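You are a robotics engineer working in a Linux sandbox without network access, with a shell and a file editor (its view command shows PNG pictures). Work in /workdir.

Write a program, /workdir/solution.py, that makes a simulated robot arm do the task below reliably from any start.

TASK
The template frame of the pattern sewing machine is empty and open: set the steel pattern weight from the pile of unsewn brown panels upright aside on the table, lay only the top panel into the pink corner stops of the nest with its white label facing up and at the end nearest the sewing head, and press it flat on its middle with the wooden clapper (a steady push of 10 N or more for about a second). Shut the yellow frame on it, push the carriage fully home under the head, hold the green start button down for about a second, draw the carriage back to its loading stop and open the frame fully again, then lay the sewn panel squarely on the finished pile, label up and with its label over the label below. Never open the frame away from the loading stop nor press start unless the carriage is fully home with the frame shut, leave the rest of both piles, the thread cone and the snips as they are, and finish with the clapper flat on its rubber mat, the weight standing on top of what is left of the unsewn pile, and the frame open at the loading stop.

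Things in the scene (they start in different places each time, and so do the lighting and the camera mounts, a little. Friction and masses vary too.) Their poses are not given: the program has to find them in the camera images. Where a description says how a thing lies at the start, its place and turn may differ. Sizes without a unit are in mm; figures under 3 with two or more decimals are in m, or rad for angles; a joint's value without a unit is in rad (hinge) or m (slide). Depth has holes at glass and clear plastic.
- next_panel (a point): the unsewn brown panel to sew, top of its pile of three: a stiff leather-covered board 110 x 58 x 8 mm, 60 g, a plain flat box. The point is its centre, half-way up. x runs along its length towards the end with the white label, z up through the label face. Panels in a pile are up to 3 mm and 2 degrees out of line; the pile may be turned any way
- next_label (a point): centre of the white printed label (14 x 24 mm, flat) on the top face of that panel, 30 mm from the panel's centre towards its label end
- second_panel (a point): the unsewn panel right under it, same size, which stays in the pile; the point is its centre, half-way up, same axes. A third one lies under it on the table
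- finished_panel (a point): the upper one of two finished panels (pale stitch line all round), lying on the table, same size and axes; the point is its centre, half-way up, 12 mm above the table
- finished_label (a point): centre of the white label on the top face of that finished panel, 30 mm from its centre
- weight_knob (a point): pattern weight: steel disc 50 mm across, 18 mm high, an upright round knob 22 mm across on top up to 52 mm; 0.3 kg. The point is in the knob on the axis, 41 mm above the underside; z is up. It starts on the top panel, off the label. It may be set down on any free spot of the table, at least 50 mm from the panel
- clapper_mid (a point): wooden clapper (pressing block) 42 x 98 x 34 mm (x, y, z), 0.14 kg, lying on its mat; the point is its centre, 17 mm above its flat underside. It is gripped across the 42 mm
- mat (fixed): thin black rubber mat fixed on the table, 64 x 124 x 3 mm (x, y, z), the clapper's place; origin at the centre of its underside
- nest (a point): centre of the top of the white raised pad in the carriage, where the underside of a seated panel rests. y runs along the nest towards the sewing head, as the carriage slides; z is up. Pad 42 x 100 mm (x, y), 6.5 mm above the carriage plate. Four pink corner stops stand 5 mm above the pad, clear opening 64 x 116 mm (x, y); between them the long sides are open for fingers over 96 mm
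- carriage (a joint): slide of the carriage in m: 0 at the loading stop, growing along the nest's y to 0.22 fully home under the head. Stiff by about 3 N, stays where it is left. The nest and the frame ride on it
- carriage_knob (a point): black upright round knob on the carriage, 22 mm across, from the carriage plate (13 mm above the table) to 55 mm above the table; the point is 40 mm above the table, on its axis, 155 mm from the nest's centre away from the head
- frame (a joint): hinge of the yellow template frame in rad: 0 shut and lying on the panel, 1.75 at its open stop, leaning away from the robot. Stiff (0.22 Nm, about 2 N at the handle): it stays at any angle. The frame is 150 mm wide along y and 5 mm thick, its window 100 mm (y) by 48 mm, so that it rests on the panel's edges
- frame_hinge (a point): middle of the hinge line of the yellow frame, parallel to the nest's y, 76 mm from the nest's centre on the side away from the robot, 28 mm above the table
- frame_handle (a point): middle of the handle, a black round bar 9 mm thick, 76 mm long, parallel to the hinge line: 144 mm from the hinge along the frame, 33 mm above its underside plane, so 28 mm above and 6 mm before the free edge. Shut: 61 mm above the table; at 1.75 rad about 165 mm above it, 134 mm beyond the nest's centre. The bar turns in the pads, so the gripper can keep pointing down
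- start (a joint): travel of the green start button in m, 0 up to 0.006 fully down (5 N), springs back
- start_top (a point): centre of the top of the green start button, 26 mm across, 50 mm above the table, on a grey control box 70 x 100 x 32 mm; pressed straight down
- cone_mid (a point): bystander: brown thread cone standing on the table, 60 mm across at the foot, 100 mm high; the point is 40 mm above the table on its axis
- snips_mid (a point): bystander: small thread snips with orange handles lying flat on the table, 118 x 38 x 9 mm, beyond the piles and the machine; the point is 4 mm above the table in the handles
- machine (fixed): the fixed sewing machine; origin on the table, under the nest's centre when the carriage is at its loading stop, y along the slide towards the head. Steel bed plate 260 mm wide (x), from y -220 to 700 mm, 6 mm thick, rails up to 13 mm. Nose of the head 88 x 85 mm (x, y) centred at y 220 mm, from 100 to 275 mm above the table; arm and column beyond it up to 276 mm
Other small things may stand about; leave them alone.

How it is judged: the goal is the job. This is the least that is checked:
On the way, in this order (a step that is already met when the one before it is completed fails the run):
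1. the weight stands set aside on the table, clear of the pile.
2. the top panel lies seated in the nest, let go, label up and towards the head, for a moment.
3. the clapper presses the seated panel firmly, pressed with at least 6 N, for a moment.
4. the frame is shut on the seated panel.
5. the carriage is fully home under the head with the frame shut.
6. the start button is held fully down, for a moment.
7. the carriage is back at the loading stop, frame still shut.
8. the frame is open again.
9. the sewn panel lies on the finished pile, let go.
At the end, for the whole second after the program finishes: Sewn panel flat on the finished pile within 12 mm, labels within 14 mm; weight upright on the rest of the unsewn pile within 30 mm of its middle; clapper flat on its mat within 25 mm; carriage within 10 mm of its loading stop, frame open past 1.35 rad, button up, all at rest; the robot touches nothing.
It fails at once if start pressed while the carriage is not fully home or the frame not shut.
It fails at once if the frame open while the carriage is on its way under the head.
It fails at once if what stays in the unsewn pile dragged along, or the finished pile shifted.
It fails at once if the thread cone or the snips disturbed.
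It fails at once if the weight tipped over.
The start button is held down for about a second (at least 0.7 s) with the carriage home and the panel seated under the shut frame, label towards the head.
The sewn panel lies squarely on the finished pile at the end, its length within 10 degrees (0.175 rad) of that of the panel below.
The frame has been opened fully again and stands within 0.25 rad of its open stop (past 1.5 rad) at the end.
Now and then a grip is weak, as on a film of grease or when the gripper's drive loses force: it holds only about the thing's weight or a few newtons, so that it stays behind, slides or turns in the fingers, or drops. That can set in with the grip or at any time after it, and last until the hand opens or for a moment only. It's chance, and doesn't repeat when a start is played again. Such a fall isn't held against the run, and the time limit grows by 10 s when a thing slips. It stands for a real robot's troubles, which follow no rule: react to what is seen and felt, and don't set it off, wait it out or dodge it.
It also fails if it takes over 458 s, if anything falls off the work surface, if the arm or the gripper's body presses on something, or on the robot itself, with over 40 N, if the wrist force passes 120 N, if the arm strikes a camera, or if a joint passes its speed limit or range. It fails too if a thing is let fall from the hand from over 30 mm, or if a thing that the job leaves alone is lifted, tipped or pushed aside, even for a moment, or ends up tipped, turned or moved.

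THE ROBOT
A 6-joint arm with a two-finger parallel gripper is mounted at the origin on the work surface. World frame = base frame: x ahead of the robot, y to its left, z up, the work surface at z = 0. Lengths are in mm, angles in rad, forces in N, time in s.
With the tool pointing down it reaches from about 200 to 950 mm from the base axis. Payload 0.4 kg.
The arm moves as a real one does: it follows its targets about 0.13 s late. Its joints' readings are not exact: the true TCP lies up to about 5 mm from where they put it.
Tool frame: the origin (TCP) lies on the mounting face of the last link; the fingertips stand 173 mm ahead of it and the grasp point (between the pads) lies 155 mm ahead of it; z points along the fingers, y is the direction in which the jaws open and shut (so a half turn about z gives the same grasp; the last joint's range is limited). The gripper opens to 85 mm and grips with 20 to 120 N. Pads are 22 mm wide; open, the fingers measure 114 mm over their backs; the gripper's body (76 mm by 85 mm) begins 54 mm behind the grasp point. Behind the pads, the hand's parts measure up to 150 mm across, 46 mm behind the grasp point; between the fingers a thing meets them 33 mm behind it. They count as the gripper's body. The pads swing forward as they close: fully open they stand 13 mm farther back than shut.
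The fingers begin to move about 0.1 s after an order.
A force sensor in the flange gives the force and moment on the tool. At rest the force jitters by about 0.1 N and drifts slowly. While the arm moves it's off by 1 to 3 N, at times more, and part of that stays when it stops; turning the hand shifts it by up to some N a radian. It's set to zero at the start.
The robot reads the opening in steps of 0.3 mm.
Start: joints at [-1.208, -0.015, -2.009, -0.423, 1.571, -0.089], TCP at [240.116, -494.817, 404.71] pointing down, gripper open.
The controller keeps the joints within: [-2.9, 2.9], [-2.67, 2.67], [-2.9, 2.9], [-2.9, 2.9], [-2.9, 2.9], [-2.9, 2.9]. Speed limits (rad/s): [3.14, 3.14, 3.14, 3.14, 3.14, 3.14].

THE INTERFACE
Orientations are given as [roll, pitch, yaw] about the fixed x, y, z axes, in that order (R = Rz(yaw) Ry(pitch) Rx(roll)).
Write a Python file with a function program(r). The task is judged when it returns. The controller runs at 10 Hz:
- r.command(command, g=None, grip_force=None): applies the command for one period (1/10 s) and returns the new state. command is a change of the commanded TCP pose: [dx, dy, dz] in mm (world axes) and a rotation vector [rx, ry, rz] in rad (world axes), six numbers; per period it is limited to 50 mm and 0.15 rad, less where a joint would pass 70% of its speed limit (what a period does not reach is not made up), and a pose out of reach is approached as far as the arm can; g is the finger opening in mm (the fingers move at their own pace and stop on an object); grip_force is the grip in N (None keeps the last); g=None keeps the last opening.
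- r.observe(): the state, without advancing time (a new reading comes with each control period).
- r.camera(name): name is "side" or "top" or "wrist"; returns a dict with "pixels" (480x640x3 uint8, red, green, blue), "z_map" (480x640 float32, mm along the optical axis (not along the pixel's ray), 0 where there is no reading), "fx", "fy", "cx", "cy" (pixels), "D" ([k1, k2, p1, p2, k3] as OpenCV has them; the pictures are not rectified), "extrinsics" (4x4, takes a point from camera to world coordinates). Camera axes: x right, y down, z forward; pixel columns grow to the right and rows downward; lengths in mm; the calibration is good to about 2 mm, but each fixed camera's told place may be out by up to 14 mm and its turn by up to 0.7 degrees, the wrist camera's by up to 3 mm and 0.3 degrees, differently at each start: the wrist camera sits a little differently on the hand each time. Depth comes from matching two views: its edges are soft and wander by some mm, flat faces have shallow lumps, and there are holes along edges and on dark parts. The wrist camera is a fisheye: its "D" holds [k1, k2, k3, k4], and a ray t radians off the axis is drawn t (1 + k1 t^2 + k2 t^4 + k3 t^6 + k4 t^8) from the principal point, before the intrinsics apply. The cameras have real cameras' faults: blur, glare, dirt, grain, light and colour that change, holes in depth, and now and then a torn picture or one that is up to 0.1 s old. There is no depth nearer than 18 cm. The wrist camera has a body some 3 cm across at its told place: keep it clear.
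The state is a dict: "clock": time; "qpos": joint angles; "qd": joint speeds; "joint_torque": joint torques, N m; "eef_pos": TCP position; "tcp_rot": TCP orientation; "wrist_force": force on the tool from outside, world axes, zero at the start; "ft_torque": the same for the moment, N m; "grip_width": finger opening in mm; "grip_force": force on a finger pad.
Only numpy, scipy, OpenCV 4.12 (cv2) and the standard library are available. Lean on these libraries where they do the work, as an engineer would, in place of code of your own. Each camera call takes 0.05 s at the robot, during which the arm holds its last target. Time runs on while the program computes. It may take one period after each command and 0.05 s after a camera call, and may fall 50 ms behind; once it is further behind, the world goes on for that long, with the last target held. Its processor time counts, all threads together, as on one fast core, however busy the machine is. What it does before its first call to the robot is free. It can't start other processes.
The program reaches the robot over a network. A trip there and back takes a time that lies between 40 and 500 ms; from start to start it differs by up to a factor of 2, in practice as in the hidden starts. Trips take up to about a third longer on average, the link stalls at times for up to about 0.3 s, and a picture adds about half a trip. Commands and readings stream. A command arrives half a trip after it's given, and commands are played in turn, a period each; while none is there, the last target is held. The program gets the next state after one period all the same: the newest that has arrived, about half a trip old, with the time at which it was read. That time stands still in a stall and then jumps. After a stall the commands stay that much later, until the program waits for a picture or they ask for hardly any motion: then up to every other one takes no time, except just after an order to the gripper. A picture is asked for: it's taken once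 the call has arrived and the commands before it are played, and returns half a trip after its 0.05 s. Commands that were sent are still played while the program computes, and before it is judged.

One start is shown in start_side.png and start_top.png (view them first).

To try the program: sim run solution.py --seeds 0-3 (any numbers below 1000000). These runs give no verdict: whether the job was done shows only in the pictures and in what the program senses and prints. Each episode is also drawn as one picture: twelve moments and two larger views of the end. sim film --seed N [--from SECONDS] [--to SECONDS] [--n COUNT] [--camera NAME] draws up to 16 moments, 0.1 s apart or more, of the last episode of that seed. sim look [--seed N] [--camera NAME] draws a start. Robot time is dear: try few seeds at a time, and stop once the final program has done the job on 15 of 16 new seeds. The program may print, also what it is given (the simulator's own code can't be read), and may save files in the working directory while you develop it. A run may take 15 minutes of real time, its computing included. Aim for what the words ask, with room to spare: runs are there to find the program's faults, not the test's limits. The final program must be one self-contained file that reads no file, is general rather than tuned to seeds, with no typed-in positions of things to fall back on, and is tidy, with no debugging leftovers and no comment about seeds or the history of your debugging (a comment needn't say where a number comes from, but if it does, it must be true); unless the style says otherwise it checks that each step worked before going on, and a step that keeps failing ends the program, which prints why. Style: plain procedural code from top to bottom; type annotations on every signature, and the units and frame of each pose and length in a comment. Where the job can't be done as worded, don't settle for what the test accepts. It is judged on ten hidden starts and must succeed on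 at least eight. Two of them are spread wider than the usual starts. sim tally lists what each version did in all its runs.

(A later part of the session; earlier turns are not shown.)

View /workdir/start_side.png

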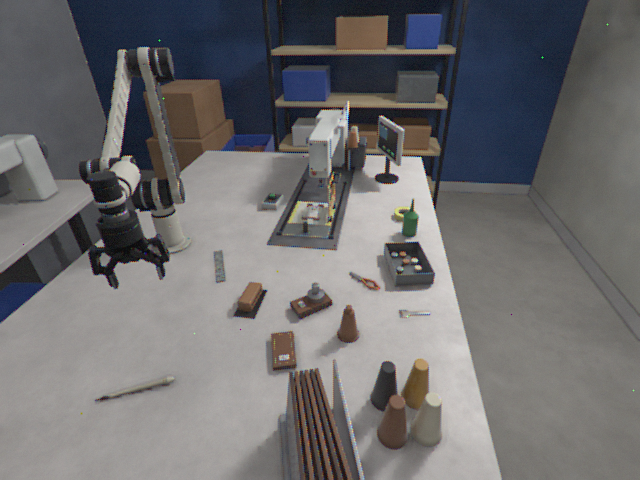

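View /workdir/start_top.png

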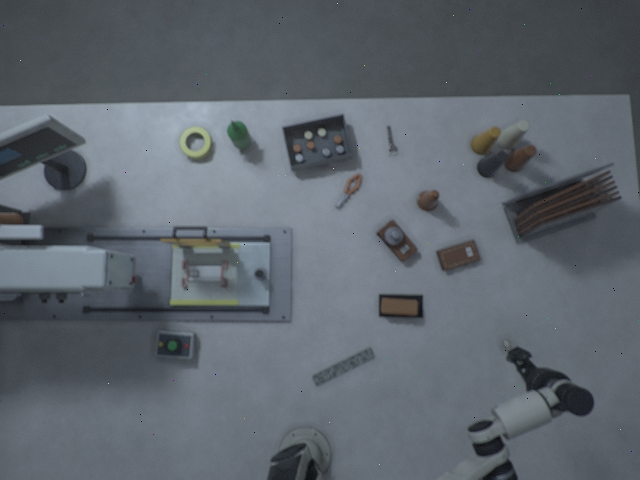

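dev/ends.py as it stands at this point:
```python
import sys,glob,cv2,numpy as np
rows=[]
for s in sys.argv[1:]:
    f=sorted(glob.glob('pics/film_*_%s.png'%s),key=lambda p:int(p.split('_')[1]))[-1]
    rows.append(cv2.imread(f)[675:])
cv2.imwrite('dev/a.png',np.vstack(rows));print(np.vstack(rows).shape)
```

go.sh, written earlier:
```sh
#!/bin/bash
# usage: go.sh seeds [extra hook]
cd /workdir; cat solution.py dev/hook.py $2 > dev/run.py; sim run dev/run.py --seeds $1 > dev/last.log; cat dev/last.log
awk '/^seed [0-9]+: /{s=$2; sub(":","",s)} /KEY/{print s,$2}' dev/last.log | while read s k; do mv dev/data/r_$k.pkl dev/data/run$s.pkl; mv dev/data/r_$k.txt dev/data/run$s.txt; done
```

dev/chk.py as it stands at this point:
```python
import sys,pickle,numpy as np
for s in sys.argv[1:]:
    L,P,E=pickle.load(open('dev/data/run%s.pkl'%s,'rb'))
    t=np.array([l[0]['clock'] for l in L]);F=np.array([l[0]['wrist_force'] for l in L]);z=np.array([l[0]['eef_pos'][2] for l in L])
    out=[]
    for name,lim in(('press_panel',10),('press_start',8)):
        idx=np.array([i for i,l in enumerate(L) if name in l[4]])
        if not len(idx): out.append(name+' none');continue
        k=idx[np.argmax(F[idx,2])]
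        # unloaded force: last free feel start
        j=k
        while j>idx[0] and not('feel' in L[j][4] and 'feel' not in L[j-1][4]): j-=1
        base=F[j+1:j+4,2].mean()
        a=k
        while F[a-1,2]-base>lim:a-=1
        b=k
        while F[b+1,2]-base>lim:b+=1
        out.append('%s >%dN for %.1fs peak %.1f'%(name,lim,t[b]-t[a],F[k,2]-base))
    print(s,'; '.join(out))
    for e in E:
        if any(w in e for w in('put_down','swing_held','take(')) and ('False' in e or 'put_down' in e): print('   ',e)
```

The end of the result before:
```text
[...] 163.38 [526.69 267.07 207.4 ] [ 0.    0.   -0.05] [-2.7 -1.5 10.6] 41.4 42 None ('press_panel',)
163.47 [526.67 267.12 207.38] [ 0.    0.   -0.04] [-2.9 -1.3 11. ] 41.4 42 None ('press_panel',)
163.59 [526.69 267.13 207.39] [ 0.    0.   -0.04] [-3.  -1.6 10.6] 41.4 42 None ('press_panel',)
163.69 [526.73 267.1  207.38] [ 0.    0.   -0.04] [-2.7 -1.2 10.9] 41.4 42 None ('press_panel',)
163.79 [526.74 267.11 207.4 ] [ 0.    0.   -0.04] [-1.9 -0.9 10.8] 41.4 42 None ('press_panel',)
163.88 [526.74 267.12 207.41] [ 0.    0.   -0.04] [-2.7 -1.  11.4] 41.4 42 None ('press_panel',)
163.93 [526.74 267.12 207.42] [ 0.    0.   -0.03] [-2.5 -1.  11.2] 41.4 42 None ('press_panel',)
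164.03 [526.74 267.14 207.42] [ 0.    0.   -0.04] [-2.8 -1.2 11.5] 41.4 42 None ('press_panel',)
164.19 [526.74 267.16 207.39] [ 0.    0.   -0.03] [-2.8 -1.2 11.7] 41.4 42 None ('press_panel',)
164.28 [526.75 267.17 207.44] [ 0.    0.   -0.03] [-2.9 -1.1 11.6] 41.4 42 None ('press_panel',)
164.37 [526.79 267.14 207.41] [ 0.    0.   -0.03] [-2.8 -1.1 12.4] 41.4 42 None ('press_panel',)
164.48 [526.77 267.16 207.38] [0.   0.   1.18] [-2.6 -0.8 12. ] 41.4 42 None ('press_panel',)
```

```bash
cd /workdir && sed -i 's/k=idx\[np.argmax(F\[idx,2\])\]/k=idx[np.argmax(np.convolve(F[:,2],np.ones(7)\/7,"same")[idx])]/' dev/chk.py && dev/go.sh 204-207 && python3 dev/ends.py 204 205 206 207; python3 dev/chk.py 202 204 205 206 207; sim tally | tail -2
```

View /workdir/dev/a.png

```text
seed 204: ran (275.22 s, 1.35 s of it while the program computed)
  peaks (forces smoothed over 0.04 s; joint_speed as a share of its limit): {'wrist_N': 31.14, 'joint_speed': 0.57}
  printed:
    weight set aside
    panel seated
    panel pressed
    panel sewn
    panel on the finished pile
    weight back on the pile: job done
    KEY 39334
seed 205: ran (259.46 s, 1.19 s of it while the program computed)
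  peaks (forces smoothed over 0.04 s; joint_speed as a share of its limit): {'wrist_N': 33.05, 'joint_speed': 0.55}
  printed:
    weight set aside
    panel seated
    panel pressed
    panel sewn
    the panel stayed behind
    panel on the finished pile
    weight back on the pile: job done
    KEY 60562
seed 206: ran (317.41 s, 1.78 s of it while the program computed)
  peaks (forces smoothed over 0.04 s; joint_speed as a share of its limit): {'wrist_N': 31.08, 'joint_speed': 0.57}
  printed:
    weight set aside
    panel seated
    panel pressed
    panel sewn
    the panel stayed behind
    panel on the finished pile
    weight back on the pile: job done
    KEY 49209
seed 207: ran (294.52 s, 1.04 s of it while the program computed)
  peaks (forces smoothed over 0.04 s; joint_speed as a share of its limit): {'wrist_N': 32.32, 'joint_speed': 0.56}
  printed:
    weight set aside
    panel seated
    panel pressed
    panel sewn
    panel on the finished pile
    weight back on the pile: job done
    KEY 60720
seed 204 drawn, picture: /workdir/pics/film_91_204.png
seed 205 drawn, picture: /workdir/pics/film_91_205.png
seed 206 drawn, picture: /workdir/pics/film_91_206.png
seed 207 drawn, picture: /workdir/pics/film_91_207.png
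4 run
(1800, 1200, 3)
202 press_panel >10N for 2.1s peak 13.6; press_start >8N for 1.4s peak 20.8
      43.2-  53.6 p7 put_down(weight,[ 527.02 -279.7    49.62    0.  ],12,3.142) -> [ 528.12 -281.25   49.62    0.  ] dFz7 dF10 w42.0
      89.8-  99.2 p13 put_down(panel,[527.18 218.9   25.12   1.61],2.800,0.050) -> [527.18 218.1   25.12   1.61] dFz9 dF9 w70.0
     130.6- 140.8 p15 put_down(clapper,[ 399.17 -203.48   34.62    1.74],8,0.200) -> [ 400.37 -207.88   34.62    1.76] dFz24 dF31 w56.9
     247.5- 257.0 p23 put_down(panel,[ 661.26 -174.4    21.62    3.3 ],6,0.080) -> [ 661.26 -173.8    21.62    3.3 ] dFz7 dF7 w70.0
     269.3- 279.8 p25 put_down(weight,[ 425.84 -378.03   65.62    3.77],12,3.142) -> [ 428.76 -378.4    65.62    3.77] dFz7 dF10 w42.0
204 press_panel >10N for 2.2s peak 13.7; press_start >8N for 1.3s peak 22.6
      36.9-  45.4 p7 put_down(weight,[ 697.52 -163.66   49.68    0.  ],12,3.142) -> [ 699.38 -163.42   49.68    0.  ] dFz7 dF10 w42.0
     107.2- 114.9 p16 put_down(panel,[508.43 240.11  25.14   1.52],2.800,0.050) -> [508.03 238.91  25.14   1.51] dFz8 dF8 w70.0
     144.3- 152.3 p18 put_down(clapper,[ 407.65 -252.7    34.68    1.76],8,0.200) -> [ 409.65 -256.5    34.68    1.77] dFz13 dF17 w56.9
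     245.5- 253.3 p26 put_down(panel,[ 368.32 -402.06   21.68    1.07],6,0.080) -> [ 368.72 -401.06   21.68    1.07] dFz9 dF10 w70.0
     264.9- 273.3 p28 put_down(weight,[ 628.64 -260.79   65.49    2.45],12,3.142) -> [ 630.54 -260.95   65.49    2.45] dFz6 dF9 w42.0
205 press_panel >10N for 2.0s peak 13.1; press_start >8N for 1.5s peak 23.2
      38.5-  47.7 p7 put_down(weight,[ 524.7  -340.21   49.96    0.  ],12,3.142) -> [ 526.79 -340.47   49.96    0.  ] dFz7 dF9 w42.0
      80.0-  88.2 p13 put_down(panel,[509.13 209.69  25.14   1.5 ],2.800,0.050) -> [509.93 208.89  25.14   1.5 ] dFz8 dF8 w70.0
     116.7- 124.4 p15 put_down(clapper,[ 457.3  -114.01   34.96    1.56],8,0.200) -> [ 457.9  -117.41   34.96    1.56] dFz22 dF27 w56.9
     210.2- 216.1 p21 take(panel,[508.07 192.17  25.14   1.5 ],-1.640) -> False dFz4 dF4 w0.3
     228.2- 236.7 p24 put_down(panel,[ 411.5  -262.61   21.96    1.07],6,0.080) -> [ 411.5  -262.01   21.96    1.07] dFz11 dF11 w70.0
     248.5- 257.4 p26 put_down(weight,[ 624.89 -232.05   65.47    3.17],12,3.142) -> [ 626.48 -233.03   65.47    3.17] dFz7 dF10 w42.0
206 press_panel >10N for 2.5s peak 13.9; press_start >8N for 1.6s peak 22.4
      40.8-  50.9 p7 put_down(weight,[ 636.23 -138.45   49.65    0.  ],12,3.142) -> [ 638.31 -137.83   49.65    0.  ] dFz8 dF10 w42.0
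     118.7- 127.8 p16 put_down(panel,[472.25 265.96  25.13   1.54],2.800,0.050) -> [471.65 265.96  25.13   1.53] dFz9 dF10 w70.0
     161.4- 171.1 p18 put_down(clapper,[ 401.63 -286.45   34.65    1.24],8,0.200) -> [ 401.43 -287.85   34.65    1.24] dFz22 dF27 w56.9
     262.7- 268.4 p24 take(panel,[472.99 263.33  25.13   1.55],-1.596) -> False dFz4 dF4 w0.0
     282.9- 293.2 p27 put_down(panel,[ 501.01 -426.83   21.65    4.17],6,0.080) -> [ 500.21 -425.63   21.65    4.18] dFz3 dF4 w70.0
     305.2- 315.2 p29 put_down(weight,[ 580.58 -251.52   65.52    5.57],12,3.142) -> [ 581.98 -251.61   65.52    5.57] dFz7 dF10 w42.0
207 press_panel >10N for 2.5s peak 12.7; press_start >8N for 1.4s peak 20.8
      39.1-  48.2 p7 put_down(weight,[ 570.1  -104.48   49.46    0.  ],12,3.142) -> [ 571.85 -104.31   49.46    0.  ] dFz7 dF10 w42.0
     110.9- 120.9 p16 put_down(panel,[541.77 266.08  25.1    1.58],2.800,0.050) -> [540.17 265.68  25.1    1.58] dFz3 dF4 w70.0
     152.3- 161.3 p18 put_down(clapper,[ 416.43 -248.38   34.46    1.71],8,0.200) -> [ 417.63 -251.18   34.46    1.72] dFz13 dF17 w56.9
     262.7- 271.1 p26 put_down(panel,[ 603.63 -282.05   21.46    4.92],6,0.080) -> [ 602.43 -281.85   21.46    4.92] dFz8 dF8 w70.0
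     283.4- 292.4 p28 put_down(weight,[678.39 -59.02  65.43   5.24],12,3.142) -> [680.2  -58.78  65.43   5.24] dFz6 dF10 w42.0
version 12, dev/run.py: 8 runs, on seeds 200-207; peak wrist force 33 N, highest fall 3 mm, largest shift of a thing to be left alone 1 mm
The program as it stands hasn't run.
```

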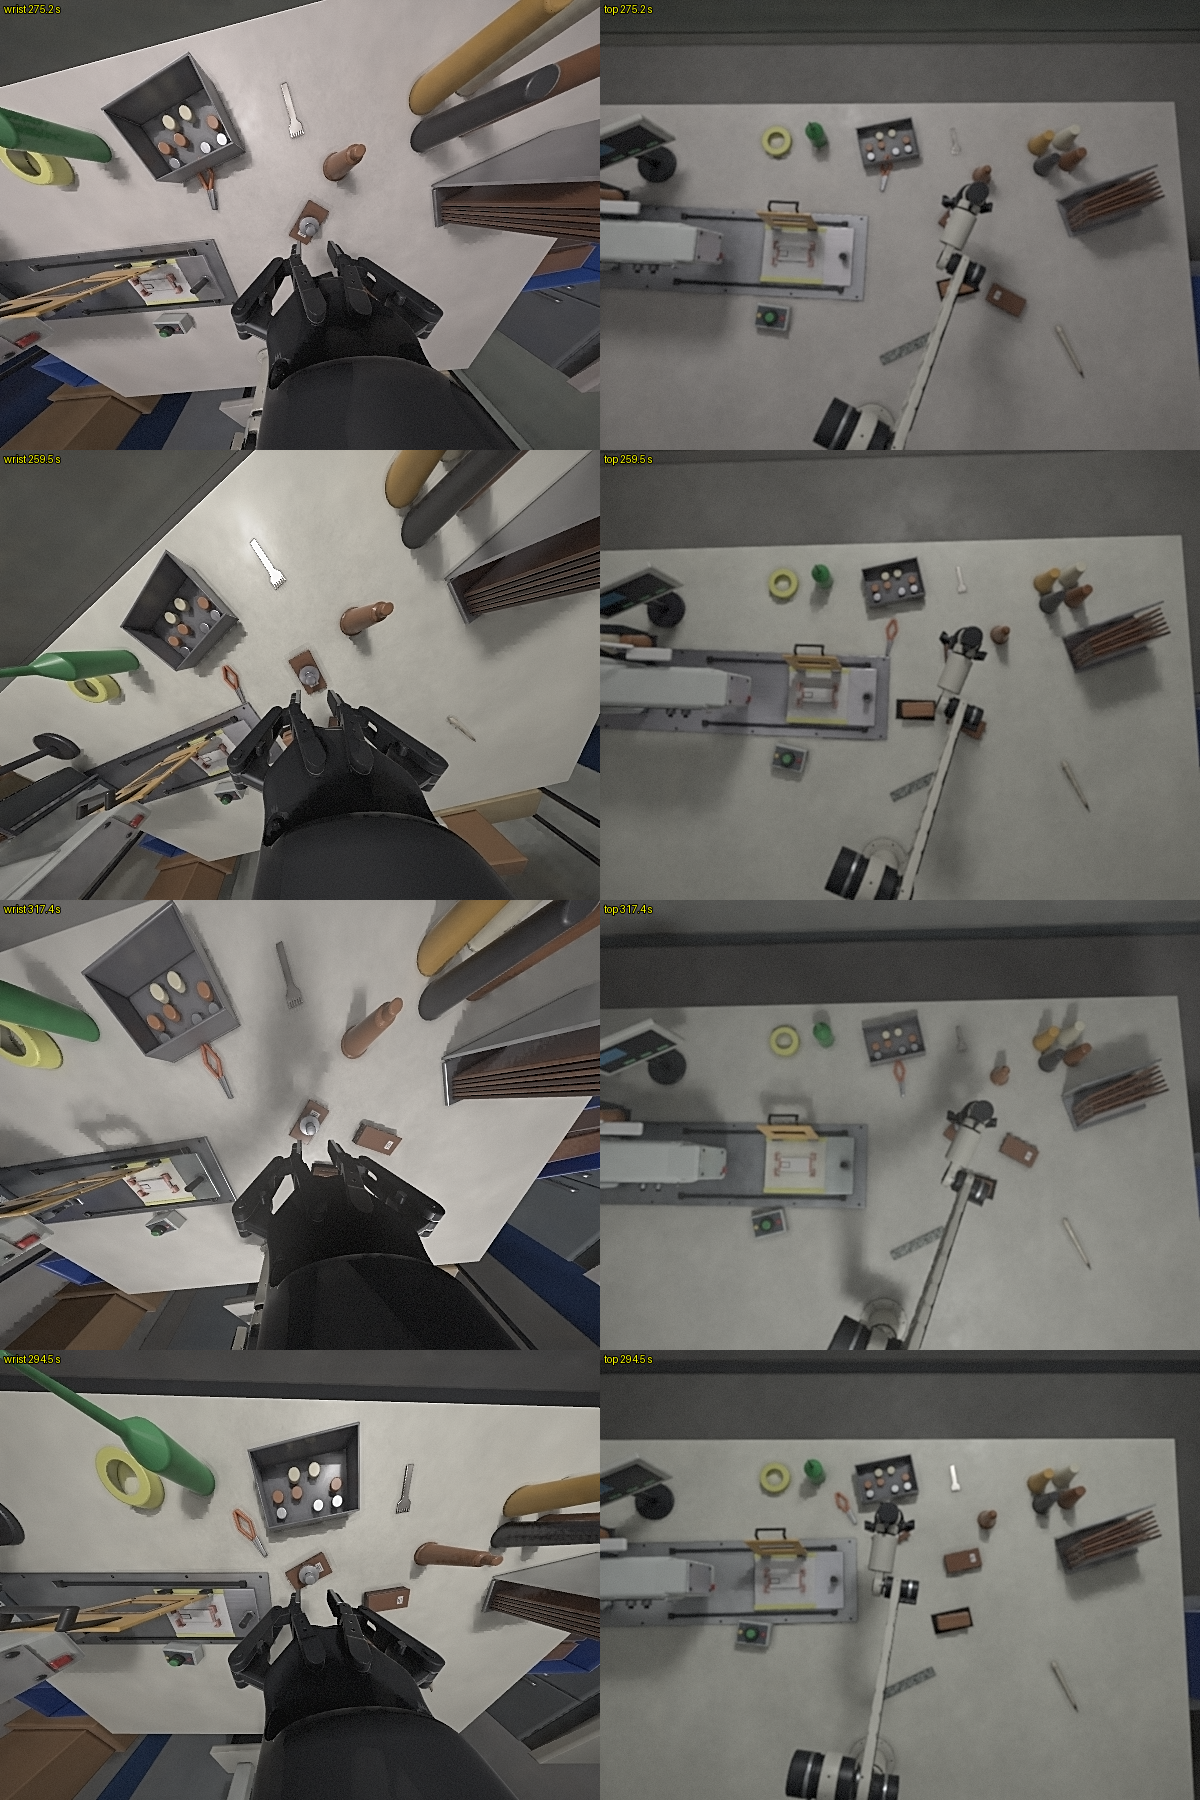

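```bash
cd /workdir && cat > /tmp/t.py <<'EOF'
import pickle,re,numpy as np
for s in range(200,208):
    L,P,E=pickle.load(open('dev/data/run%s.pkl'%s,'rb'))
    for e in E:
        if 'take(panel' in e:
            t0,t1=map(float,re.match(r'\s*([\d.]+)-\s*([\d.]+)',e).groups())
            print(s,e)
            if t0<150 and s>201: continue
            seg=[l for l in L if t0<=l[0]['clock']<=t1+0.3]
            i=next(k for k,l in enumerate(seg) if l[2]==0.0)
            z0=seg[i][0]['eef_pos'][2]
            print('    '+' | '.join('%.1f %.1f w%.0f g%.0f'%(l[0]['eef_pos'][2]-z0,l[0]['wrist_force'][2]-seg[i][0]['wrist_force'][2],l[0]['grip_width'],l[0]['grip_force']) for l in seg[i+4:]))
EOF
python3 /tmp/t.py
```

```text
200  116.4- 121.8 p14 take(panel,[ 406.17 -268.85   21.77    5.57],-0.711) -> True dFz10 dF11 w56.3
    -0.0 -0.7 w70 g0 | -0.0 0.0 w68 g0 | 0.6 3.4 w56 g43 | 0.4 2.7 w56 g43 | 0.4 3.0 w56 g43 | 0.4 3.2 w56 g43 | 0.4 3.8 w56 g43 | 0.4 4.0 w56 g43 | 0.4 4.1 w56 g43 | 0.4 4.9 w56 g43 | 0.4 5.2 w56 g43 | 0.4 5.8 w56 g43 | 0.8 -1.2 w56 g43 | 4.0 -0.7 w56 g43 | 8.5 -0.9 w56 g43 | 11.2 -0.3 w56 g43 | 12.2 -1.2 w56 g43 | 12.4 -1.1 w56 g43 | 12.9 -1.2 w56 g43 | 13.1 -1.0 w56 g43 | 13.3 -1.2 w56 g43
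200  272.7- 278.7 p24 take(panel,[527.36 263.41  25.1    1.5 ],-1.642) -> True dFz5 dF6 w56.3
    0.0 -0.1 w70 g0 | -0.0 -0.1 w63 g0 | 0.5 0.2 w56 g43 | 0.5 1.5 w56 g44 | 0.5 1.8 w56 g44 | 0.5 1.8 w56 g44 | 0.4 2.4 w56 g44 | 0.5 2.5 w56 g44 | 0.4 3.1 w56 g44 | 0.4 3.4 w56 g44 | 0.5 3.5 w56 g44 | 0.4 4.8 w56 g44 | 0.8 -2.3 w56 g43 | 4.5 -1.2 w56 g43 | 9.5 -2.0 w56 g43 | 11.3 -1.3 w56 g43 | 12.1 -1.4 w56 g43 | 12.3 -1.3 w56 g43 | 12.8 -1.7 w56 g43 | 13.0 -1.4 w56 g43 | 13.2 -1.9 w56 g43
201   79.0-  84.8 p13 take(panel,[ 664.25 -151.67   21.42    3.32],0.181) -> True dFz8 dF9 w57.5
    -0.0 -0.2 w70 g0 | 0.0 0.1 w70 g0 | -0.0 1.3 w58 g1 | 0.5 1.4 w56 g43 | 0.4 1.7 w56 g43 | 0.4 1.9 w56 g43 | 0.5 2.3 w56 g43 | 0.4 3.1 w56 g43 | 0.0 1.5 w58 g16 | -0.4 -0.7 w58 g12 | -0.3 -0.4 w58 g12 | -0.3 -0.6 w58 g12 | -0.3 0.6 w58 g12 | -0.2 -1.7 w58 g12 | 2.9 -1.2 w58 g12 | 8.3 -1.5 w58 g12 | 11.1 -1.0 w58 g12 | 12.2 -1.9 w58 g12 | 12.4 -1.3 w58 g12 | 12.5 -1.3 w58 g12 | 12.8 -1.6 w58 g12 | 13.0 -1.3 w58 g12 | 13.3 -1.3 w58 g12
201  235.9- 247.7 p23 take(panel,[481.49 239.35  25.16   1.59],1.592) -> False dFz5 dF6 w43.8
    -0.0 0.1 w70 g0 | -0.1 -0.1 w62 g0 | 0.7 3.0 w56 g44 | 0.5 3.0 w56 g44 | 0.5 2.4 w56 g43 | 0.5 2.7 w56 g44 | 0.5 3.7 w56 g44 | 0.4 4.1 w56 g44 | 0.5 4.3 w56 g44 | 0.4 4.9 w56 g44 | 0.4 5.2 w56 g44 | 0.5 5.0 w56 g44 | 0.6 -0.4 w56 g43 | 4.9 -1.0 w56 g43 | 10.2 -0.3 w56 g43 | 11.6 -0.9 w56 g43 | 12.3 -0.1 w58 g3 | 13.0 -0.1 w44 g0 | 13.2 -0.1 w31 g0 | 13.3 -0.0 w20 g0 | 13.5 -0.4 w1 g0
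201  251.1- 257.0 p24 take(panel,[479.49 239.15  25.16   1.59],1.592) -> True dFz6 dF7 w56.3
    -0.0 0.0 w70 g0 | 0.5 0.6 w56 g46 | 0.5 3.0 w56 g43 | 0.5 2.8 w56 g43 | 0.5 3.1 w56 g43 | 0.5 3.6 w56 g43 | 0.5 4.3 w56 g43 | 0.5 4.3 w56 g43 | 0.5 5.0 w56 g43 | 0.5 5.4 w56 g43 | 0.6 3.2 w56 g43 | 2.3 -2.9 w56 g43 | 6.1 -0.3 w56 g43 | 9.6 -1.6 w56 g43 | 11.4 -0.8 w56 g43 | 12.0 -1.5 w56 g43 | 12.3 -1.1 w56 g43 | 12.5 -2.0 w56 g43 | 13.1 -0.8 w56 g43 | 13.3 -1.4 w56 g43 | 13.4 -1.3 w56 g43 | 13.5 -1.2 w56 g43
202   79.3-  84.8 p11 take(panel,[ 425.84 -378.03   21.62    3.77],0.626) -> True dFz8 dF10 w56.3
202  237.2- 243.2 p21 take(panel,[528.03 210.3   25.12   1.6 ],-1.539) -> True dFz6 dF6 w56.3
    0.0 0.3 w70 g0 | 0.0 0.1 w62 g0 | 0.5 1.6 w56 g43 | 0.5 3.1 w56 g44 | 0.6 2.5 w56 g44 | 0.5 3.3 w56 g44 | 0.5 3.5 w56 g44 | 0.5 4.2 w56 g44 | 0.5 4.5 w56 g44 | 0.5 5.1 w56 g44 | 0.4 5.2 w56 g44 | 0.5 6.0 w56 g44 | 0.6 1.3 w56 g43 | 3.9 -0.8 w56 g43 | 8.1 -1.0 w56 g43 | 11.6 -1.0 w56 g43 | 12.1 -0.8 w56 g43 | 12.4 -1.1 w56 g43 | 12.8 -0.8 w56 g43 | 13.2 -0.7 w56 g43 | 13.3 -0.9 w56 g43 | 13.4 -0.8 w56 g43
203   84.1-  89.1 p14 take(panel,[ 632.56 -170.36   21.5     0.2 ],0.203) -> True dFz7 dF9 w56.3
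203  231.9- 237.6 p24 take(panel,[511.13 206.62  25.16   1.51],-1.627) -> True dFz5 dF5 w56.3
    0.0 -0.5 w63 g0 | 0.5 2.2 w56 g43 | 0.5 2.0 w56 g43 | 0.5 2.1 w56 g43 | 0.5 2.8 w56 g43 | 0.5 3.3 w56 g43 | 0.5 4.2 w56 g43 | 0.5 4.3 w56 g43 | 0.4 4.7 w56 g43 | 0.5 1.3 w56 g43 | 1.8 -1.7 w56 g43 | 6.5 -1.4 w56 g43 | 10.5 -0.8 w56 g43 | 11.9 -1.8 w56 g43 | 12.3 -1.7 w56 g43 | 12.7 -1.8 w56 g43 | 13.1 -1.0 w56 g43 | 13.3 -1.0 w56 g43 | 13.4 -1.1 w56 g43 | 13.5 -1.4 w56 g43
204   98.1- 102.8 p14 take(panel,[ 628.64 -260.79   21.49    2.45],-0.694) -> True dFz5 dF6 w56.3
204  235.7- 240.9 p24 take(panel,[508.16 236.83  25.14   1.51],-1.636) -> True dFz6 dF6 w56.3
    0.6 2.3 w56 g43 | 0.4 3.2 w56 g43 | 0.5 3.3 w56 g43 | 0.5 3.4 w56 g43 | 0.5 3.3 w56 g43 | 0.5 4.3 w56 g43 | 0.4 4.8 w56 g43 | 0.4 6.5 w56 g43 | 0.7 -0.7 w56 g43 | 3.5 -1.1 w56 g43 | 8.8 -0.4 w56 g43 | 11.0 -1.0 w56 g43 | 12.0 -0.8 w56 g43 | 12.3 -1.3 w56 g43 | 12.7 -0.8 w56 g43 | 13.0 -0.7 w56 g43 | 13.3 -0.8 w56 g43 | 13.4 -0.7 w56 g43
205   70.8-  75.8 p11 take(panel,[ 624.89 -232.05   21.47    3.17],0.028) -> True dFz8 dF9 w56.3
205  210.2- 216.1 p21 take(panel,[508.07 192.17  25.14   1.5 ],-1.640) -> False dFz4 dF4 w0.3
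    -0.0 -0.1 w60 g0 | 0.5 3.5 w56 g43 | 0.4 2.6 w56 g43 | 0.1 -0.3 w58 g13 | 0.0 -0.4 w58 g2 | 0.0 -0.4 w58 g2 | 0.0 -0.4 w58 g2 | -0.0 -0.3 w58 g2 | -0.1 -0.4 w58 g2 | -0.1 0.1 w58 g2 | -0.0 -0.3 w58 g2 | -0.0 -0.3 w58 g2 | -0.1 -0.0 w58 g2 | 0.4 -0.8 w58 g1 | 3.8 -0.7 w58 g1 | 9.1 -0.4 w46 g0 | 11.6 -0.6 w30 g0 | 12.1 -0.5 w22 g0 | 12.7 -0.9 w0 g0 | 13.0 -0.3 w0 g0 | 13.2 -0.8 w0 g0 | 13.4 -0.7 w0 g0
205  219.1- 224.5 p22 take(panel,[507.67 191.77  25.14   1.5 ],-1.640) -> True dFz6 dF6 w56.3
    0.0 0.2 w62 g0 | 0.5 3.6 w56 g43 | 0.5 3.3 w56 g43 | 0.5 3.3 w56 g43 | 0.5 3.3 w56 g43 | 0.5 4.2 w56 g43 | 0.5 4.4 w56 g43 | 0.4 5.1 w56 g43 | 0.5 5.5 w56 g43 | 0.5 3.5 w56 g43 | 0.8 -1.5 w56 g43 | 6.9 -0.8 w56 g43 | 9.5 -1.0 w56 g43 | 11.8 -0.9 w56 g43 | 12.2 -1.4 w56 g43 | 12.7 -1.4 w56 g43 | 13.0 -0.7 w56 g43 | 13.2 -1.0 w56 g43 | 13.5 -1.1 w56 g43
206  108.2- 113.6 p14 take(panel,[ 580.58 -251.52   21.52    5.57],-0.715) -> True dFz8 dF9 w56.3
206  262.7- 268.4 p24 take(panel,[472.99 263.33  25.13   1.55],-1.596) -> False dFz4 dF4 w0.0
    0.0 0.1 w69 g0 | 0.7 1.4 w56 g44 | 0.5 1.3 w56 g43 | 0.5 2.9 w56 g44 | 0.5 3.2 w56 g44 | 0.4 3.2 w56 g44 | 0.5 3.8 w56 g44 | -0.2 0.5 w58 g13 | -0.3 -0.5 w58 g6 | -0.4 0.6 w58 g5 | -0.2 -0.9 w58 g5 | 4.4 -1.2 w58 g2 | 8.6 0.3 w49 g0 | 10.6 0.3 w39 g0 | 12.1 -1.3 w24 g0 | 12.5 -0.7 w7 g0 | 12.9 -0.3 w0 g0 | 13.3 -0.5 w0 g0 | 13.4 -0.7 w0 g0 | 13.5 -0.6 w0 g0
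206  271.7- 277.5 p25 take(panel,[475.39 263.33  25.13   1.54],-1.602) -> True dFz3 dF4 w57.5
    -0.0 0.4 w69 g0 | 0.5 2.8 w56 g43 | 0.4 2.3 w56 g42 | 0.4 2.7 w56 g43 | 0.1 0.2 w58 g12 | 0.0 -0.1 w58 g11 | 0.1 0.4 w58 g11 | 0.1 0.5 w58 g11 | 0.0 0.7 w58 g11 | -0.0 0.8 w58 g11 | 1.1 -1.0 w58 g11 | 5.2 -0.7 w58 g11 | 9.7 -1.2 w58 g11 | 11.6 -1.0 w58 g11 | 12.3 -1.4 w58 g11 | 12.6 -1.6 w58 g11 | 13.0 -1.9 w58 g11 | 13.2 -1.8 w58 g11 | 13.4 -1.9 w58 g11
207  100.5- 105.5 p14 take(panel,[678.39 -59.02  21.43   5.24],-1.039) -> True dFz8 dF9 w57.2
207  251.0- 256.5 p24 take(panel,[541.59 264.45  25.1    1.58],-1.563) -> True dFz6 dF6 w56.3
    -0.0 -0.3 w60 g0 | 0.4 2.5 w56 g43 | 0.5 1.8 w56 g43 | 0.5 2.1 w56 g43 | 0.5 2.5 w56 g43 | 0.4 3.2 w56 g43 | 0.4 3.1 w56 g43 | 0.4 3.7 w56 g43 | 0.4 5.4 w56 g43 | 0.4 3.1 w56 g43 | 1.4 -1.3 w56 g43 | 5.2 -1.6 w56 g43 | 8.3 -1.0 w56 g43 | 11.7 -1.1 w56 g43 | 12.0 -1.2 w56 g43 | 12.4 -1.0 w56 g43 | 12.8 -1.1 w56 g43 | 13.2 -1.1 w56 g43 | 13.3 -1.1 w56 g43
```

```bash
cd /workdir && sim run solution.py --seeds 208-211; python3 dev/ends.py 208 209 210 211; sim tally | tail -2
```

View /workdir/dev/a.png

```text
seed 208: ran (292.16 s, 1.04 s of it while the program computed)
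  peaks (forces smoothed over 0.04 s; joint_speed as a share of its limit): {'wrist_N': 32.84, 'joint_speed': 0.53}
  printed:
    weight set aside
    panel seated
    panel pressed
    panel sewn
    panel on the finished pile
    weight back on the pile: job done
seed 209: ran (257.66 s, 1.16 s of it while the program computed)
  peaks (forces smoothed over 0.04 s; joint_speed as a share of its limit): {'wrist_N': 28.29, 'joint_speed': 0.56}
  printed:
    weight set aside
    panel seated
    panel pressed
    panel sewn
    panel on the finished pile
    weight back on the pile: job done
seed 210: ran (260.7 s, 1.64 s of it while the program computed)
  peaks (forces smoothed over 0.04 s; joint_speed as a share of its limit): {'wrist_N': 28.1, 'joint_speed': 0.57}
  printed:
    weight set aside
    panel seated
    panel pressed
    panel sewn
    panel on the finished pile
    weight back on the pile: job done
seed 211: ran (249.69 s, 1.68 s of it while the program computed)
  peaks (forces smoothed over 0.04 s; joint_speed as a share of its limit): {'wrist_N': 31.91, 'joint_speed': 0.61}
  printed:
    weight set aside
    panel seated
    panel pressed
    panel sewn
    panel on the finished pile
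    weight back on the pile: job done
seed 208 drawn, picture: /workdir/pics/film_95_208.png
seed 209 drawn, picture: /workdir/pics/film_95_209.png
seed 210 drawn, picture: /workdir/pics/film_95_210.png
seed 211 drawn, picture: /workdir/pics/film_95_211.png
4 run
(1800, 1200, 3)
version 12, dev/run.py: 8 runs, on seeds 200-207; peak wrist force 33 N, highest fall 3 mm, largest shift of a thing to be left alone 1 mm
version 13, solution.py as it stands: 4 runs, on seeds 208-211; peak wrist force 33 N, highest fall 0 mm, largest shift of a thing to be left alone 0 mm
```

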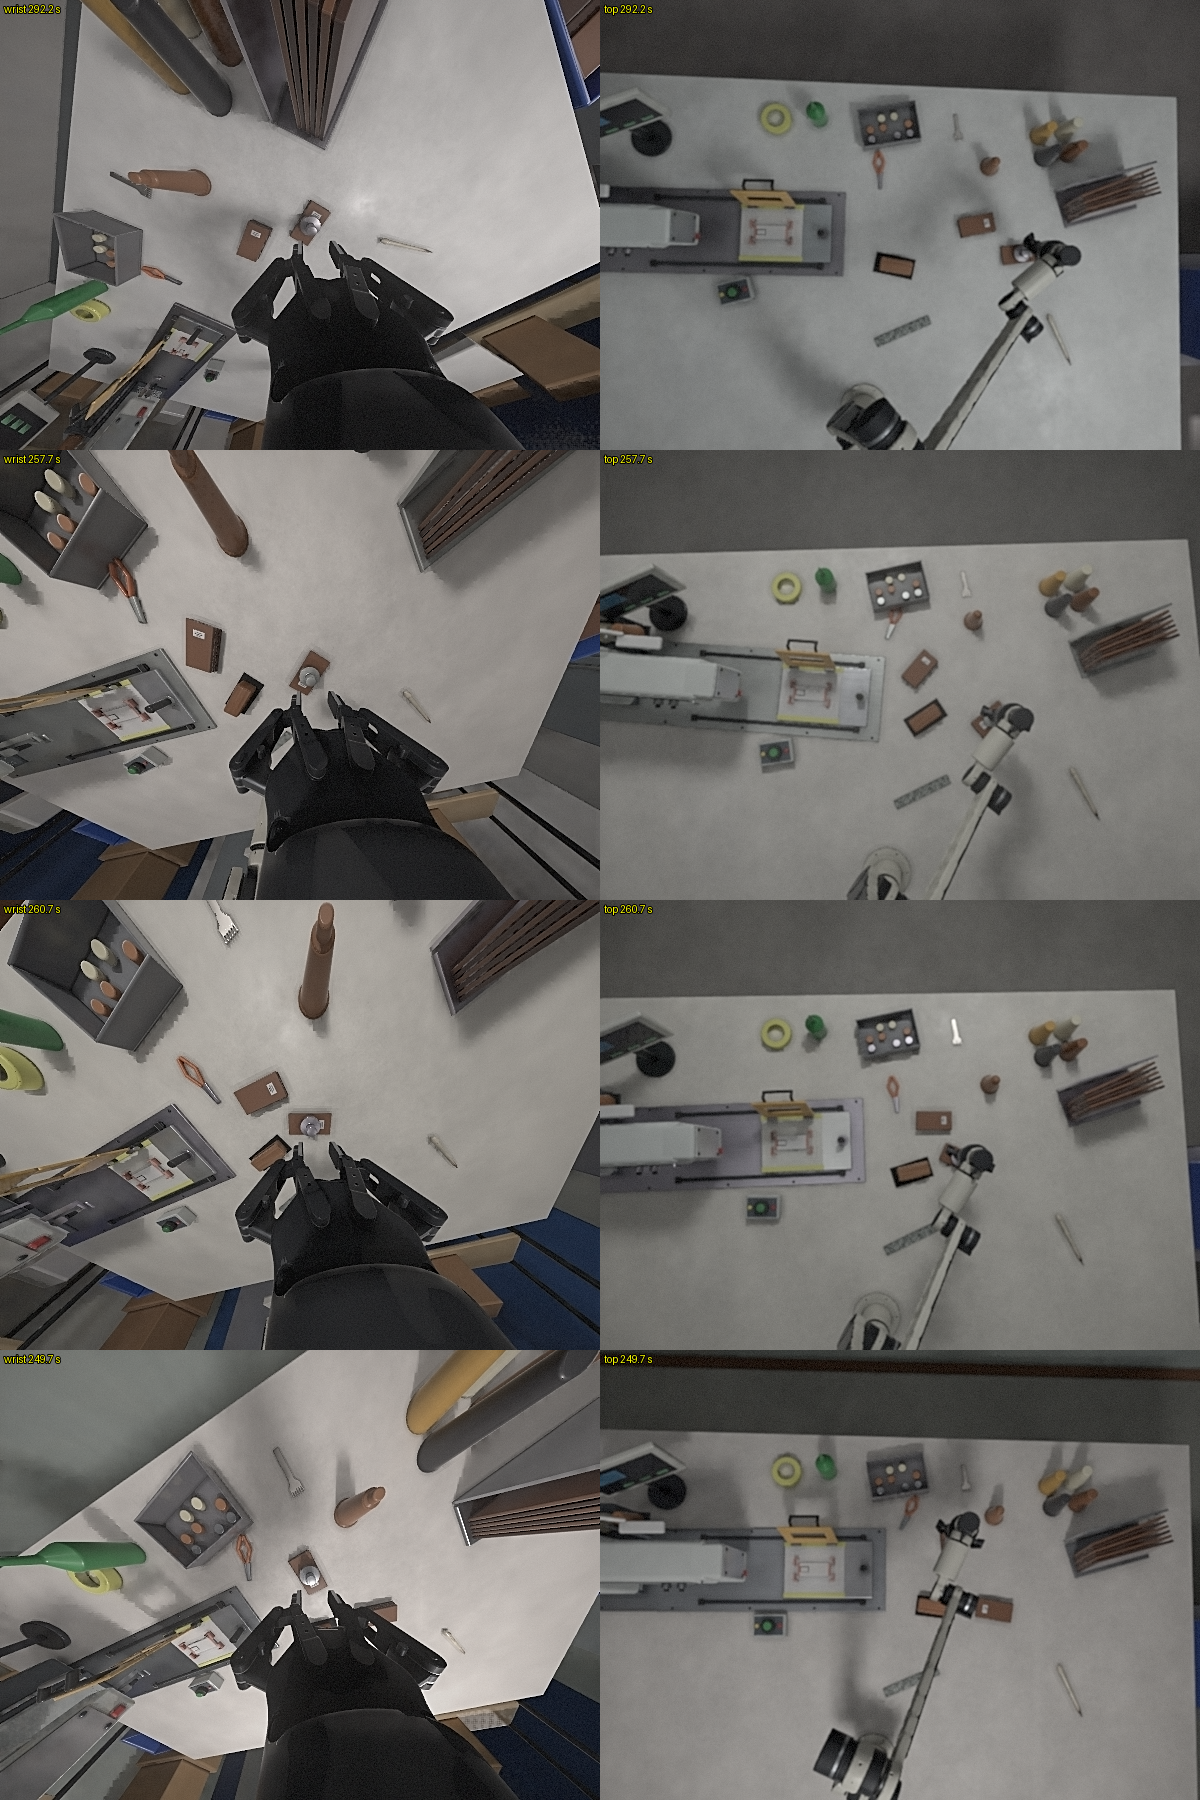

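```bash
cd /workdir && sim run solution.py --seeds 212-215; python3 dev/ends.py 212 213 214 215; sim tally | tail -2
```

View /workdir/dev/a.png

```text
seed 212: ran (283.6 s, 1.18 s of it while the program computed)
  peaks (forces smoothed over 0.04 s; joint_speed as a share of its limit): {'wrist_N': 29.65, 'joint_speed': 0.65}
  printed:
    weight set aside
    panel seated
    panel pressed
    panel sewn
    panel on the finished pile
    weight back on the pile: job done
seed 213: ran (275.0 s, 0.88 s of it while the program computed)
  peaks (forces smoothed over 0.04 s; joint_speed as a share of its limit): {'wrist_N': 34.05, 'joint_speed': 0.56}
  printed:
    weight set aside
    panel seated
    the clapper slipped
    panel pressed
    panel sewn
    panel on the finished pile
    weight back on the pile: job done
seed 214: ran (267.36 s, 1.52 s of it while the program computed)
  peaks (forces smoothed over 0.04 s; joint_speed as a share of its limit): {'wrist_N': 31.03, 'joint_speed': 0.52}
  printed:
    weight set aside
    panel seated
    panel pressed
    panel sewn
    panel on the finished pile
    weight back on the pile: job done
seed 215: ran (326.71 s, 1.23 s of it while the program computed)
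  peaks (forces smoothed over 0.04 s; joint_speed as a share of its limit): {'wrist_N': 31.86, 'joint_speed': 0.63}
  printed:
    weight set aside
    panel seated
    panel pressed
    panel sewn
    the panel stayed behind
    panel on the finished pile
    weight back on the pile: job done
seed 212 drawn, picture: /workdir/pics/film_99_212.png
seed 213 drawn, picture: /workdir/pics/film_99_213.png
seed 214 drawn, picture: /workdir/pics/film_99_214.png
seed 215 drawn, picture: /workdir/pics/film_99_215.png
4 run
(1800, 1200, 3)
version 12, dev/run.py: 8 runs, on seeds 200-207; peak wrist force 33 N, highest fall 3 mm, largest shift of a thing to be left alone 1 mm
version 13, solution.py as it stands: 8 runs, on seeds 208-215; peak wrist force 34 N, highest fall 0 mm, largest shift of a thing to be left alone 0 mm
```

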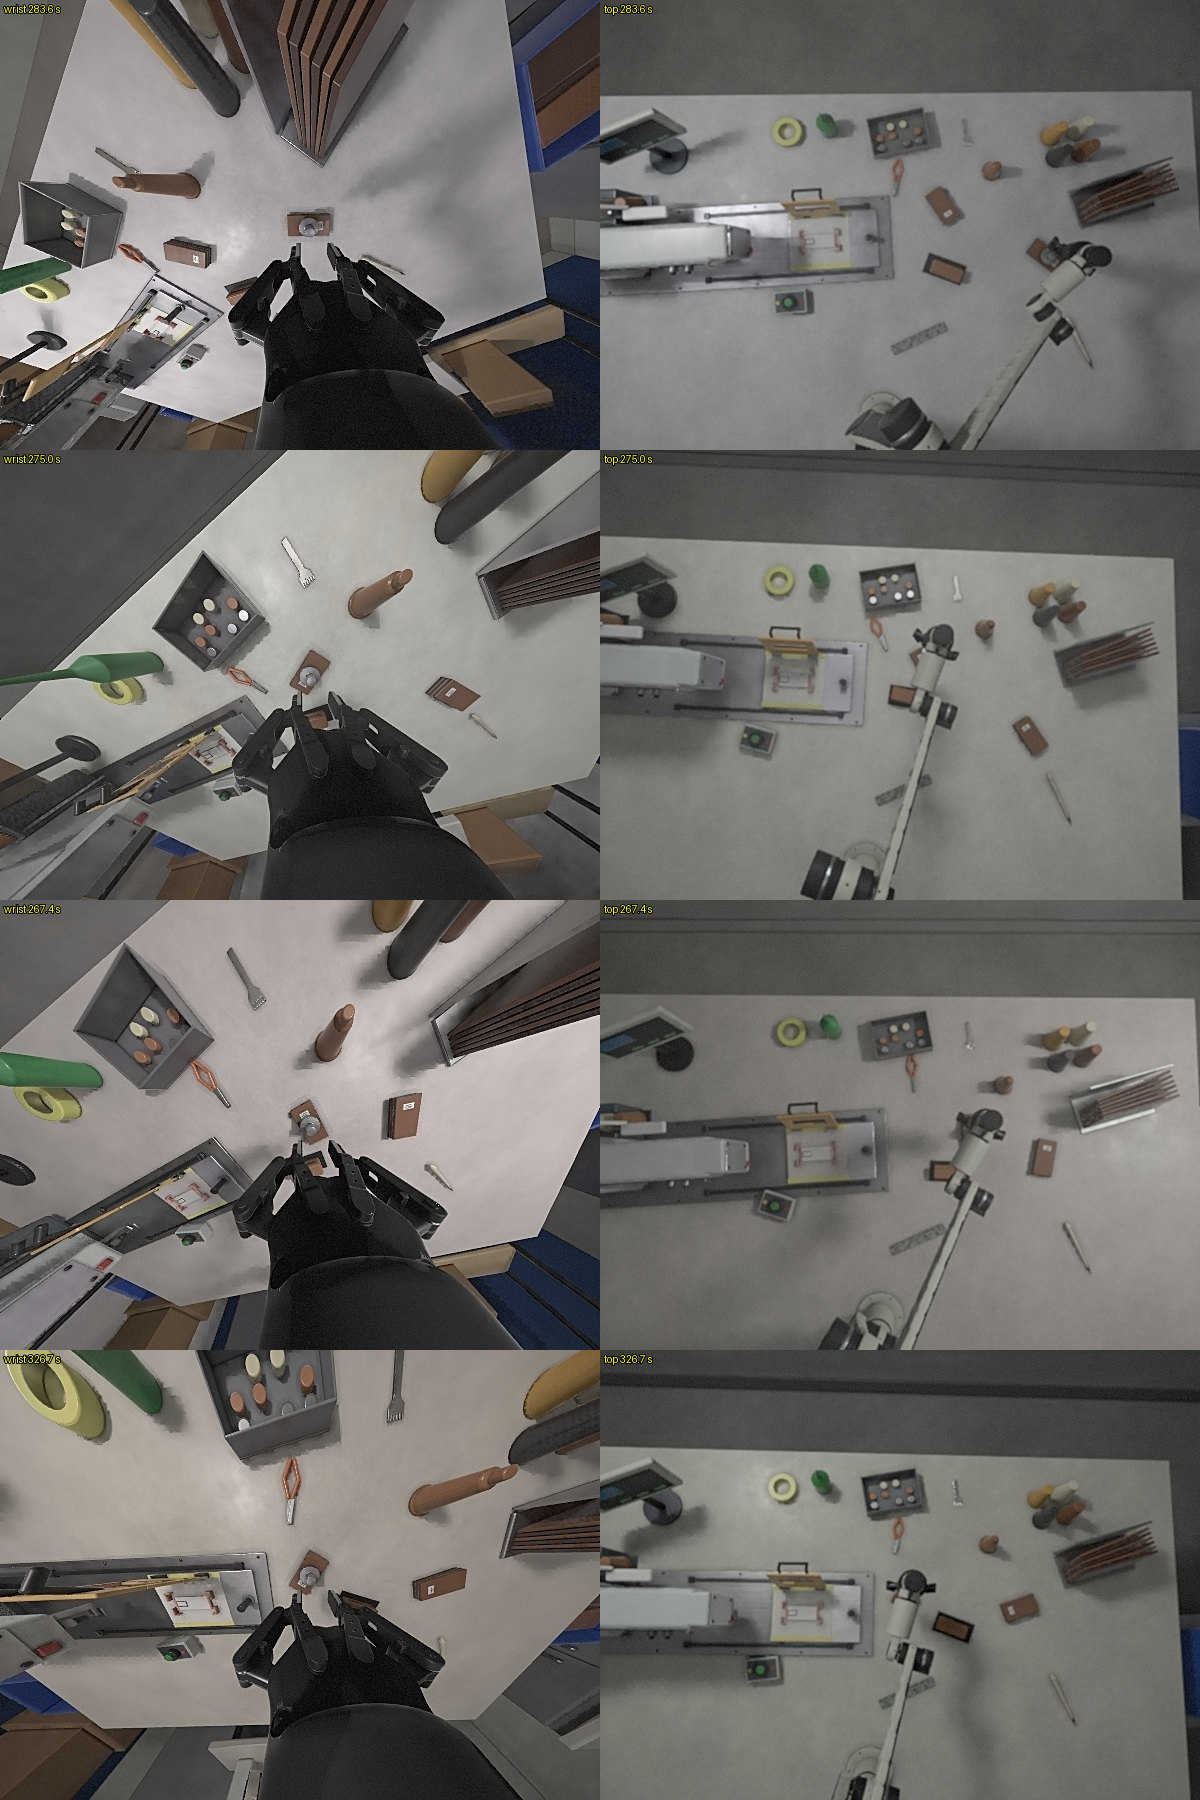

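```bash
cd /workdir && cmp -n $(wc -c < solution.py) solution.py dev/run.py && echo same; grep -n -i -E "seed|debug|open\(|lambda|pickle" solution.py; python3 - <<'EOF'
import ast
t=ast.parse(open('solution.py').read())
print([f.name for f in ast.walk(t) if isinstance(f,ast.FunctionDef) and (f.returns is None or any(a.annotation is None for a in f.args.args))])
EOF
```

```text
same
55:    mount: Array = field(default_factory=lambda: np.zeros(6))
67:    shift: Array = field(default_factory=lambda: np.zeros(2))
[]
```

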